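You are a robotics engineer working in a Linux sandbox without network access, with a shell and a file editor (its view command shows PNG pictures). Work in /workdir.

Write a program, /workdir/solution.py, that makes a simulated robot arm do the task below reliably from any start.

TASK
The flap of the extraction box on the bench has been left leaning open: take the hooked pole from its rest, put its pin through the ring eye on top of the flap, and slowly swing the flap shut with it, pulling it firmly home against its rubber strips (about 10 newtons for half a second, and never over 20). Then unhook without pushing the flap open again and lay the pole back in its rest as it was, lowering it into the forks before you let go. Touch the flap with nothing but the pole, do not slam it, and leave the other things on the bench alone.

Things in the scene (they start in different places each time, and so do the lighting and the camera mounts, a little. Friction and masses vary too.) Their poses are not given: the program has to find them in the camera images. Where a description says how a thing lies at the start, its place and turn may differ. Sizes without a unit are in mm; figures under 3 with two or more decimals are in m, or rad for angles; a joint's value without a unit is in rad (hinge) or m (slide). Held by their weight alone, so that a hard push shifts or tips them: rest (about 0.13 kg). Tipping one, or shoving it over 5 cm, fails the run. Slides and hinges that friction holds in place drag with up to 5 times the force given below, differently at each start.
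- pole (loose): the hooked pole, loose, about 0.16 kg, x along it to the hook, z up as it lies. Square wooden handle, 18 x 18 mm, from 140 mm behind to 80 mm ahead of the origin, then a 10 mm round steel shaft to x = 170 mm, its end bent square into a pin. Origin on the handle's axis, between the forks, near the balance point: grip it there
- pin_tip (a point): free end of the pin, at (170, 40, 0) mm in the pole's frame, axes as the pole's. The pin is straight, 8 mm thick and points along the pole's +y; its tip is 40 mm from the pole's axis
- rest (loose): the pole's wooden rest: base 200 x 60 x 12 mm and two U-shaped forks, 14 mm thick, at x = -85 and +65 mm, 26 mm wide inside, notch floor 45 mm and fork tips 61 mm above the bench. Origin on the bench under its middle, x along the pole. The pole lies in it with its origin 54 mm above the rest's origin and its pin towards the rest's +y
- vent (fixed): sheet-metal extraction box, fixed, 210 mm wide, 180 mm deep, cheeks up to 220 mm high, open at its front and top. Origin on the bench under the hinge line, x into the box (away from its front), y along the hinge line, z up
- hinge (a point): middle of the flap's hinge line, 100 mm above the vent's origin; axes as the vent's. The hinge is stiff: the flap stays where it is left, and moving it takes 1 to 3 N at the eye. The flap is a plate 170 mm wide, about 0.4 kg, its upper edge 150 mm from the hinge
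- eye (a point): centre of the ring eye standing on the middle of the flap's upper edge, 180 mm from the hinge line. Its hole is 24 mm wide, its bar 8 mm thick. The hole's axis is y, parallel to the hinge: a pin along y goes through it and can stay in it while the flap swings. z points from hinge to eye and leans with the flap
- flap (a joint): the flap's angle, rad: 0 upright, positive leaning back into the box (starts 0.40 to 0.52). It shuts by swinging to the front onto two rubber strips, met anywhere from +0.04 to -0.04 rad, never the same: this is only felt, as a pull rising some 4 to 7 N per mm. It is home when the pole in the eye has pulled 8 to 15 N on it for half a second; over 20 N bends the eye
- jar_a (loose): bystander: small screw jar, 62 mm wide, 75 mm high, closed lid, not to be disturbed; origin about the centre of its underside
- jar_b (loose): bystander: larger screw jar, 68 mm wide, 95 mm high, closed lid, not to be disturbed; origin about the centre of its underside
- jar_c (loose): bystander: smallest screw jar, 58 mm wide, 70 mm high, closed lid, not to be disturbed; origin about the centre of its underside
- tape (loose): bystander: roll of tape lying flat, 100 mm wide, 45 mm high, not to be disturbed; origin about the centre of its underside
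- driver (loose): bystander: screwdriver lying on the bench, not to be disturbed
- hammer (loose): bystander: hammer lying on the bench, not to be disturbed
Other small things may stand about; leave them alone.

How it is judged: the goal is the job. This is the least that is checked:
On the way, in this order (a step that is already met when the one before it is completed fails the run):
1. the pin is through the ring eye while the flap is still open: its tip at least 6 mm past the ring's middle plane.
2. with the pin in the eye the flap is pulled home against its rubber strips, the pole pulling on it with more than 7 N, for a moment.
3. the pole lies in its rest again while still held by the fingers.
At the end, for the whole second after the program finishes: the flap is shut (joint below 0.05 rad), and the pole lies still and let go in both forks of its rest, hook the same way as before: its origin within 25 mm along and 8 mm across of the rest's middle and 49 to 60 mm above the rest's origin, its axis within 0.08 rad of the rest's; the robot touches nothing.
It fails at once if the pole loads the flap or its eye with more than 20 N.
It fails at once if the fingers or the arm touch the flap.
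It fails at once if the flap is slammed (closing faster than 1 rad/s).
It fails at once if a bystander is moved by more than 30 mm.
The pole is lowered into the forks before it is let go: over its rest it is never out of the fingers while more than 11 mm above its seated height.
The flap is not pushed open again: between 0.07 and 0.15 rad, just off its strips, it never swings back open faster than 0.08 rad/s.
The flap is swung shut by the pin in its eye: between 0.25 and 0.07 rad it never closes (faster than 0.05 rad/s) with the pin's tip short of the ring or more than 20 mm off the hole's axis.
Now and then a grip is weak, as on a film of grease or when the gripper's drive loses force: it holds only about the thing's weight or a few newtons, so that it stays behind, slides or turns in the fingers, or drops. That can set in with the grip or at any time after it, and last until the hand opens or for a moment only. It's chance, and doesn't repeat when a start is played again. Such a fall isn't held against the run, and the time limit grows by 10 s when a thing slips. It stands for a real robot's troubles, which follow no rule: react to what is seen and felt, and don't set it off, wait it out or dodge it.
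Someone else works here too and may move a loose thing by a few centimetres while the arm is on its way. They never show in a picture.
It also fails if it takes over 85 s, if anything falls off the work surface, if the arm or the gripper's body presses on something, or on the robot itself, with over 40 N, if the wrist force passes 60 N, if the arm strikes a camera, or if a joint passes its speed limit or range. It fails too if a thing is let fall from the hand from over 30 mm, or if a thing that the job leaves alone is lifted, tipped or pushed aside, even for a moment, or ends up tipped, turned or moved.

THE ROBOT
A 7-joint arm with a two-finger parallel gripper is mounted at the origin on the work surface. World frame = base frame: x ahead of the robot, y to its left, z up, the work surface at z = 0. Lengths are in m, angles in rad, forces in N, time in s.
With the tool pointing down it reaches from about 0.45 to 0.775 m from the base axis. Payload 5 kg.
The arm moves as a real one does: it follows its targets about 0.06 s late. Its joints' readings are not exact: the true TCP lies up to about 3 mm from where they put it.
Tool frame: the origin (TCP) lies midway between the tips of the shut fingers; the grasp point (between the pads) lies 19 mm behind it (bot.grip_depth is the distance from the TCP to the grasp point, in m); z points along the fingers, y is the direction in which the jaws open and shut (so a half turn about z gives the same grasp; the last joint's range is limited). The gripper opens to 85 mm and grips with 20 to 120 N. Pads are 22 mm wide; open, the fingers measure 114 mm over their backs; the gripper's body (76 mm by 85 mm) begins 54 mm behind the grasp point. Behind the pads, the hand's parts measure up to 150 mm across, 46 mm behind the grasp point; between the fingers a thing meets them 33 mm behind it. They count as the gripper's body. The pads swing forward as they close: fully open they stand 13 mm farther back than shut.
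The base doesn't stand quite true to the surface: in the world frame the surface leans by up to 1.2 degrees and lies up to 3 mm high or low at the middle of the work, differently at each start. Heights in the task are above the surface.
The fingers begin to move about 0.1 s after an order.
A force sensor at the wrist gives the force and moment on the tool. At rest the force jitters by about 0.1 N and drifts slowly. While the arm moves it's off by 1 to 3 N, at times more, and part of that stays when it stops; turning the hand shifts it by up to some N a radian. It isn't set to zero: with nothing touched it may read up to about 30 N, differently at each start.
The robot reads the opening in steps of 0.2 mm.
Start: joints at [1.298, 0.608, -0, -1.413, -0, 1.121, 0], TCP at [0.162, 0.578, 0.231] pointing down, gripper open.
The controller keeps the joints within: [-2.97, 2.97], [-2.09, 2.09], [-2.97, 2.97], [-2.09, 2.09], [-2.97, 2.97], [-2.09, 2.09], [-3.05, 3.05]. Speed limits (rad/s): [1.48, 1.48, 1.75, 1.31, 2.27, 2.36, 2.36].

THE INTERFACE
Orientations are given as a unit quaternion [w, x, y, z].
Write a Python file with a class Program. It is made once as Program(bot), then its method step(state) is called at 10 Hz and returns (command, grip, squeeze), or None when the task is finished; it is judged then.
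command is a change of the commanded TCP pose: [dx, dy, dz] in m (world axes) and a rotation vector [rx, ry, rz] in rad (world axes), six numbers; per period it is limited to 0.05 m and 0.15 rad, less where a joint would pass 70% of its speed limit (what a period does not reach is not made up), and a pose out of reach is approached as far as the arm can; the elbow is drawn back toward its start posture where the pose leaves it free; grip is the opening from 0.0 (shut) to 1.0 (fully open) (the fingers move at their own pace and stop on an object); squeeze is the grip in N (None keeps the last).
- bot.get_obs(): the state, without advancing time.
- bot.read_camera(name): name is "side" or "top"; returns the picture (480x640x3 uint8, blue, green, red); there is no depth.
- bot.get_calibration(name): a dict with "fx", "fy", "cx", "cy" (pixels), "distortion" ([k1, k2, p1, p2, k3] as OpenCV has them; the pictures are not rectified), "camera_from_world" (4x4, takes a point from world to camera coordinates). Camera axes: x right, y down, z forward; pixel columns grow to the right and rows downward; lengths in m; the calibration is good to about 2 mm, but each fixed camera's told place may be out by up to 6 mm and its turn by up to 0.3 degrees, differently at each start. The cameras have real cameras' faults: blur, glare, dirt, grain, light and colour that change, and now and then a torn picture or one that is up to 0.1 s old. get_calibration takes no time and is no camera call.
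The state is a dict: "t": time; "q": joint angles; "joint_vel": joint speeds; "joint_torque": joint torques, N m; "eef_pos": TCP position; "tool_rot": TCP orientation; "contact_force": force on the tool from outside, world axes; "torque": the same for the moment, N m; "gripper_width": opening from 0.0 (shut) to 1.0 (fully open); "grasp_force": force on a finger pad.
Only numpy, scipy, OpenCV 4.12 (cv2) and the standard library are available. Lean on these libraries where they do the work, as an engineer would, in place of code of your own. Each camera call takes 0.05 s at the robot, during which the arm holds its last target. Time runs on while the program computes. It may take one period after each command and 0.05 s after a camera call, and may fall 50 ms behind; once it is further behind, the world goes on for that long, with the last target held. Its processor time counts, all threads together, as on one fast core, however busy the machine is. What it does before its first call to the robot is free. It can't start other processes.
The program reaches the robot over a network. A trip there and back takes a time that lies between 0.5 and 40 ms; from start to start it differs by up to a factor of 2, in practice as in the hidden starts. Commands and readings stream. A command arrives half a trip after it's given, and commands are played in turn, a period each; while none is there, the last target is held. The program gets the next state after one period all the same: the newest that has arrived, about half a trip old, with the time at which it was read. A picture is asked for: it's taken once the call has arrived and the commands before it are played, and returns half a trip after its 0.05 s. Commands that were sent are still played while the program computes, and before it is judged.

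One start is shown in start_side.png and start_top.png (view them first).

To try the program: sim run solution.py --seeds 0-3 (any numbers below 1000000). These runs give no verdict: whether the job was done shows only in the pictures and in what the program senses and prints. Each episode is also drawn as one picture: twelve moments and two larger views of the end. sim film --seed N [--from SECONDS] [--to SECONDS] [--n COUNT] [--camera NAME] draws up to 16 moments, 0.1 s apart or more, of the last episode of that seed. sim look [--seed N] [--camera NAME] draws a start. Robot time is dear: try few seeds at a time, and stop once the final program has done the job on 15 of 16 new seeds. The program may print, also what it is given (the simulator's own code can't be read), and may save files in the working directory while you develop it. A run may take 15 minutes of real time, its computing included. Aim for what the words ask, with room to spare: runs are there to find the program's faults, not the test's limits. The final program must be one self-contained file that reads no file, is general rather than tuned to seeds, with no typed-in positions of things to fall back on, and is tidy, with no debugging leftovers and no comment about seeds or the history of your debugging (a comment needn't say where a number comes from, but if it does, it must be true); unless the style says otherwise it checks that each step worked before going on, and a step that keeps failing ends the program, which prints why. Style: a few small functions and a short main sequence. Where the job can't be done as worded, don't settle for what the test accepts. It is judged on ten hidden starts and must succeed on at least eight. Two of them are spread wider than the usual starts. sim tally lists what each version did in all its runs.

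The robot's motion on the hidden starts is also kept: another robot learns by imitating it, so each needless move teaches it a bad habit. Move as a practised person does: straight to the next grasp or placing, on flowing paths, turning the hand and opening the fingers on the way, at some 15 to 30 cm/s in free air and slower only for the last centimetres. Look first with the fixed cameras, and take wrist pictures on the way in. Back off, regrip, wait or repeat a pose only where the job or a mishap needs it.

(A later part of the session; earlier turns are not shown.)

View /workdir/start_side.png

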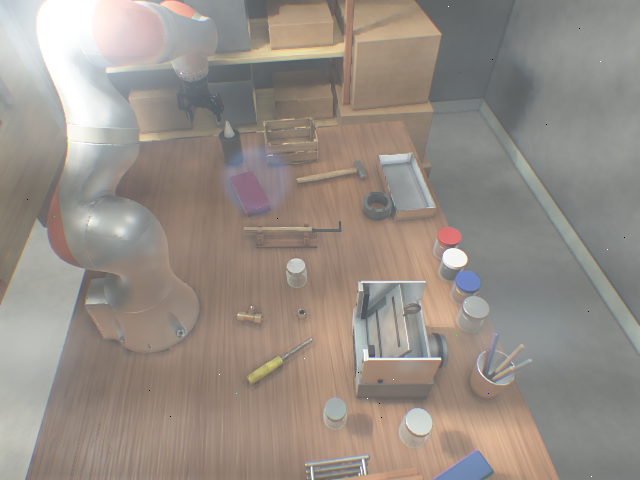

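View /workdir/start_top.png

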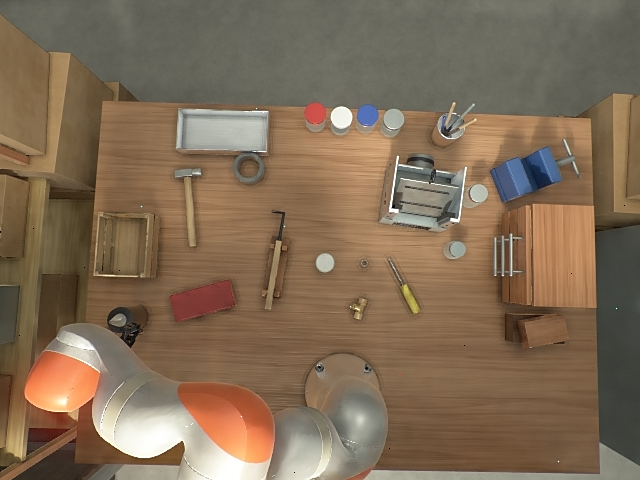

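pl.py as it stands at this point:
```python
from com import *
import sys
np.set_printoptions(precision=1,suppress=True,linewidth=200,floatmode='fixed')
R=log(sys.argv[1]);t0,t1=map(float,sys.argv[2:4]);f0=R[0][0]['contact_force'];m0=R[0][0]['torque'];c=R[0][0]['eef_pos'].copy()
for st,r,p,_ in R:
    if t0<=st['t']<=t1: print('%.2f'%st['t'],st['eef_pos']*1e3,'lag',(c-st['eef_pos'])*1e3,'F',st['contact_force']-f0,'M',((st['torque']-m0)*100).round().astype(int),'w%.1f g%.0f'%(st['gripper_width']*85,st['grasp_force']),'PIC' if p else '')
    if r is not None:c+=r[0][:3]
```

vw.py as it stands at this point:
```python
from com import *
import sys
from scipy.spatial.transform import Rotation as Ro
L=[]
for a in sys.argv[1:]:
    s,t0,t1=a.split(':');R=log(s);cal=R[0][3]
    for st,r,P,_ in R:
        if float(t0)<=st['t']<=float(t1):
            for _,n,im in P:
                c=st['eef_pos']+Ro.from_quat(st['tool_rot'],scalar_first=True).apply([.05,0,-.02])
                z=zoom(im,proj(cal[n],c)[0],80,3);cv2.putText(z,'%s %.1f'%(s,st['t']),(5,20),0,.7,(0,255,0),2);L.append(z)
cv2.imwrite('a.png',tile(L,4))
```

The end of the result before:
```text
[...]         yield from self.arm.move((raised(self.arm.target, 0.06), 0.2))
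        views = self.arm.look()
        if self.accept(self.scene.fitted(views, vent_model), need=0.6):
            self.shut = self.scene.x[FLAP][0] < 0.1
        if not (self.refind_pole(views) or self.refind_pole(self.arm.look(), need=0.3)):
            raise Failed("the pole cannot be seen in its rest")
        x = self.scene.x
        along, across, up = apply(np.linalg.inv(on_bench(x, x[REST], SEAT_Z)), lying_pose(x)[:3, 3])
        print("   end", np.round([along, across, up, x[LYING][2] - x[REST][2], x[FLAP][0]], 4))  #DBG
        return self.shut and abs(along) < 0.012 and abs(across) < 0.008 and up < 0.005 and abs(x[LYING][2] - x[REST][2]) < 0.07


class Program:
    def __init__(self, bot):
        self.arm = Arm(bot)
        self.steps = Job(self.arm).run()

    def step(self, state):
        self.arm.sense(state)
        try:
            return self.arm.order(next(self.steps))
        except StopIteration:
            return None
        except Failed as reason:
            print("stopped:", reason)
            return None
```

```bash
cd /workdir; python3 pl.py 108 46.8 50 | cut -c1-120; python3 vw.py 108:46:47.5 108:26:31
```

View /workdir/a.png

```text
46.88 [352.2 295.1 240.0] lag [-11.1  -5.1  -7.1] F [ 0.0 -1.3 -2.9] M [-3  1 -5] w14.8 g75 PIC
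47.23 [352.4 295.2 239.1] lag [-11.3  -5.2 -10.1] F [ 0.1 -0.8 -1.3] M [ 0 -2 -4] w14.8 g75 
47.33 [352.3 295.2 234.7] lag [-11.3  -5.2 -12.2] F [ 0.4 -0.6 -1.5] M [-1 -1 -5] w14.8 g75 
47.43 [352.3 295.1 227.9] lag [-11.3  -5.2 -13.3] F [ 0.1 -1.0 -1.9] M [ 0 -1 -4] w14.8 g75 
47.53 [352.2 295.1 220.1] lag [-11.2  -5.2 -13.3] F [ 1.0 -1.2 -1.3] M [-4  0 -5] w14.8 g75 
47.63 [352.1 295.0 212.2] lag [-11.2  -5.2 -13.3] F [-0.8 -0.4 -2.3] M [-1  2 -5] w14.8 g75 
47.73 [352.1 295.0 204.4] lag [-11.2  -5.2 -13.3] F [ 0.4 -0.0 -1.8] M [-1  1 -5] w14.8 g75 
47.83 [352.0 294.9 196.5] lag [-11.2  -5.2 -13.3] F [-0.2 -1.1 -1.7] M [-3  0 -5] w14.8 g75 
47.93 [352.0 294.9 188.7] lag [-11.2  -5.2 -13.3] F [ 0.2 -0.7 -1.6] M [-1 -1 -4] w14.8 g75 
48.03 [351.9 294.9 180.8] lag [-11.2  -5.2 -13.3] F [ 0.3 -0.4 -2.2] M [-2  0 -6] w14.8 g75 
48.13 [351.9 294.8 173.0] lag [-11.2  -5.2 -13.3] F [ 0.3 -0.7 -2.2] M [-2  0 -5] w14.8 g75 
48.23 [351.9 294.8 165.2] lag [-11.3  -5.2 -13.3] F [ 1.0 -0.8 -1.6] M [-2  0 -4] w14.8 g75 
48.33 [351.8 294.7 157.3] lag [-11.2  -5.2 -13.3] F [-0.0 -0.9 -2.0] M [-2  1 -5] w14.8 g75 
48.43 [351.7 294.7 149.4] lag [-11.2  -5.2 -13.3] F [ 0.4 -0.8 -2.4] M [-2 -1 -7] w14.8 g75 
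48.53 [351.7 294.6 141.6] lag [-11.2  -5.2 -13.3] F [ 0.7  0.0 -3.0] M [-2  0 -4] w14.8 g75 
48.63 [351.6 294.6 133.7] lag [-11.2  -5.2 -13.3] F [ 0.4 -0.5 -1.9] M [-3 -1 -5] w14.8 g75 
48.73 [351.6 294.5 125.9] lag [-11.2  -5.2 -13.3] F [ 0.5  0.1 -1.9] M [-1 -1 -5] w14.8 g75 
48.83 [351.5 294.5 118.0] lag [-11.2  -5.2 -13.3] F [ 0.3 -1.0 -1.6] M [-2 -1 -5] w14.8 g75 
48.93 [351.5 294.4 110.2] lag [-11.2  -5.2 -13.3] F [-0.1 -1.1 -1.5] M [-2 -1 -4] w14.8 g75 
49.03 [351.4 294.4 102.3] lag [-11.2  -5.2 -13.3] F [-0.5 -0.5 -1.8] M [-1 -1 -5] w14.8 g75 
49.13 [351.4 294.3  94.5] lag [-11.2  -5.2 -13.3] F [ 0.1 -0.4 -2.7] M [-1 -1 -6] w14.8 g75 
49.23 [351.3 294.3  86.6] lag [-11.2  -5.2 -13.3] F [-0.6 -1.1 -2.3] M [-3 -1 -6] w14.8 g75 
49.33 [351.3 294.2  79.2] lag [-11.1  -5.1 -12.0] F [-0.3 -0.6 -2.5] M [-2  1 -6] w14.8 g75 
49.43 [351.3 294.2  73.5] lag [-11.1  -5.1 -10.2] F [-0.1 -1.0 -2.9] M [-3  1 -7] w14.8 g75 
49.53 [351.3 294.2  69.6] lag [-11.1  -5.1  -9.8] F [-0.1  0.0 -2.5] M [-3  0 -6] w14.8 g75 
49.63 [351.4 294.3  66.2] lag [-11.1  -5.1  -9.8] F [ 0.3 -0.6 -1.6] M [-1  0 -5] w14.8 g75 
49.73 [351.5 294.3  62.8] lag [-11.1  -5.1  -9.8] F [ 0.1 -0.3 -1.1] M [-2  0 -6] w14.8 g75 
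49.83 [351.6 294.4  59.8] lag [-11.3  -5.2  -9.5] F [-8.4 -8.1 54.6] M [-158  144  -11] w14.8 g87
```

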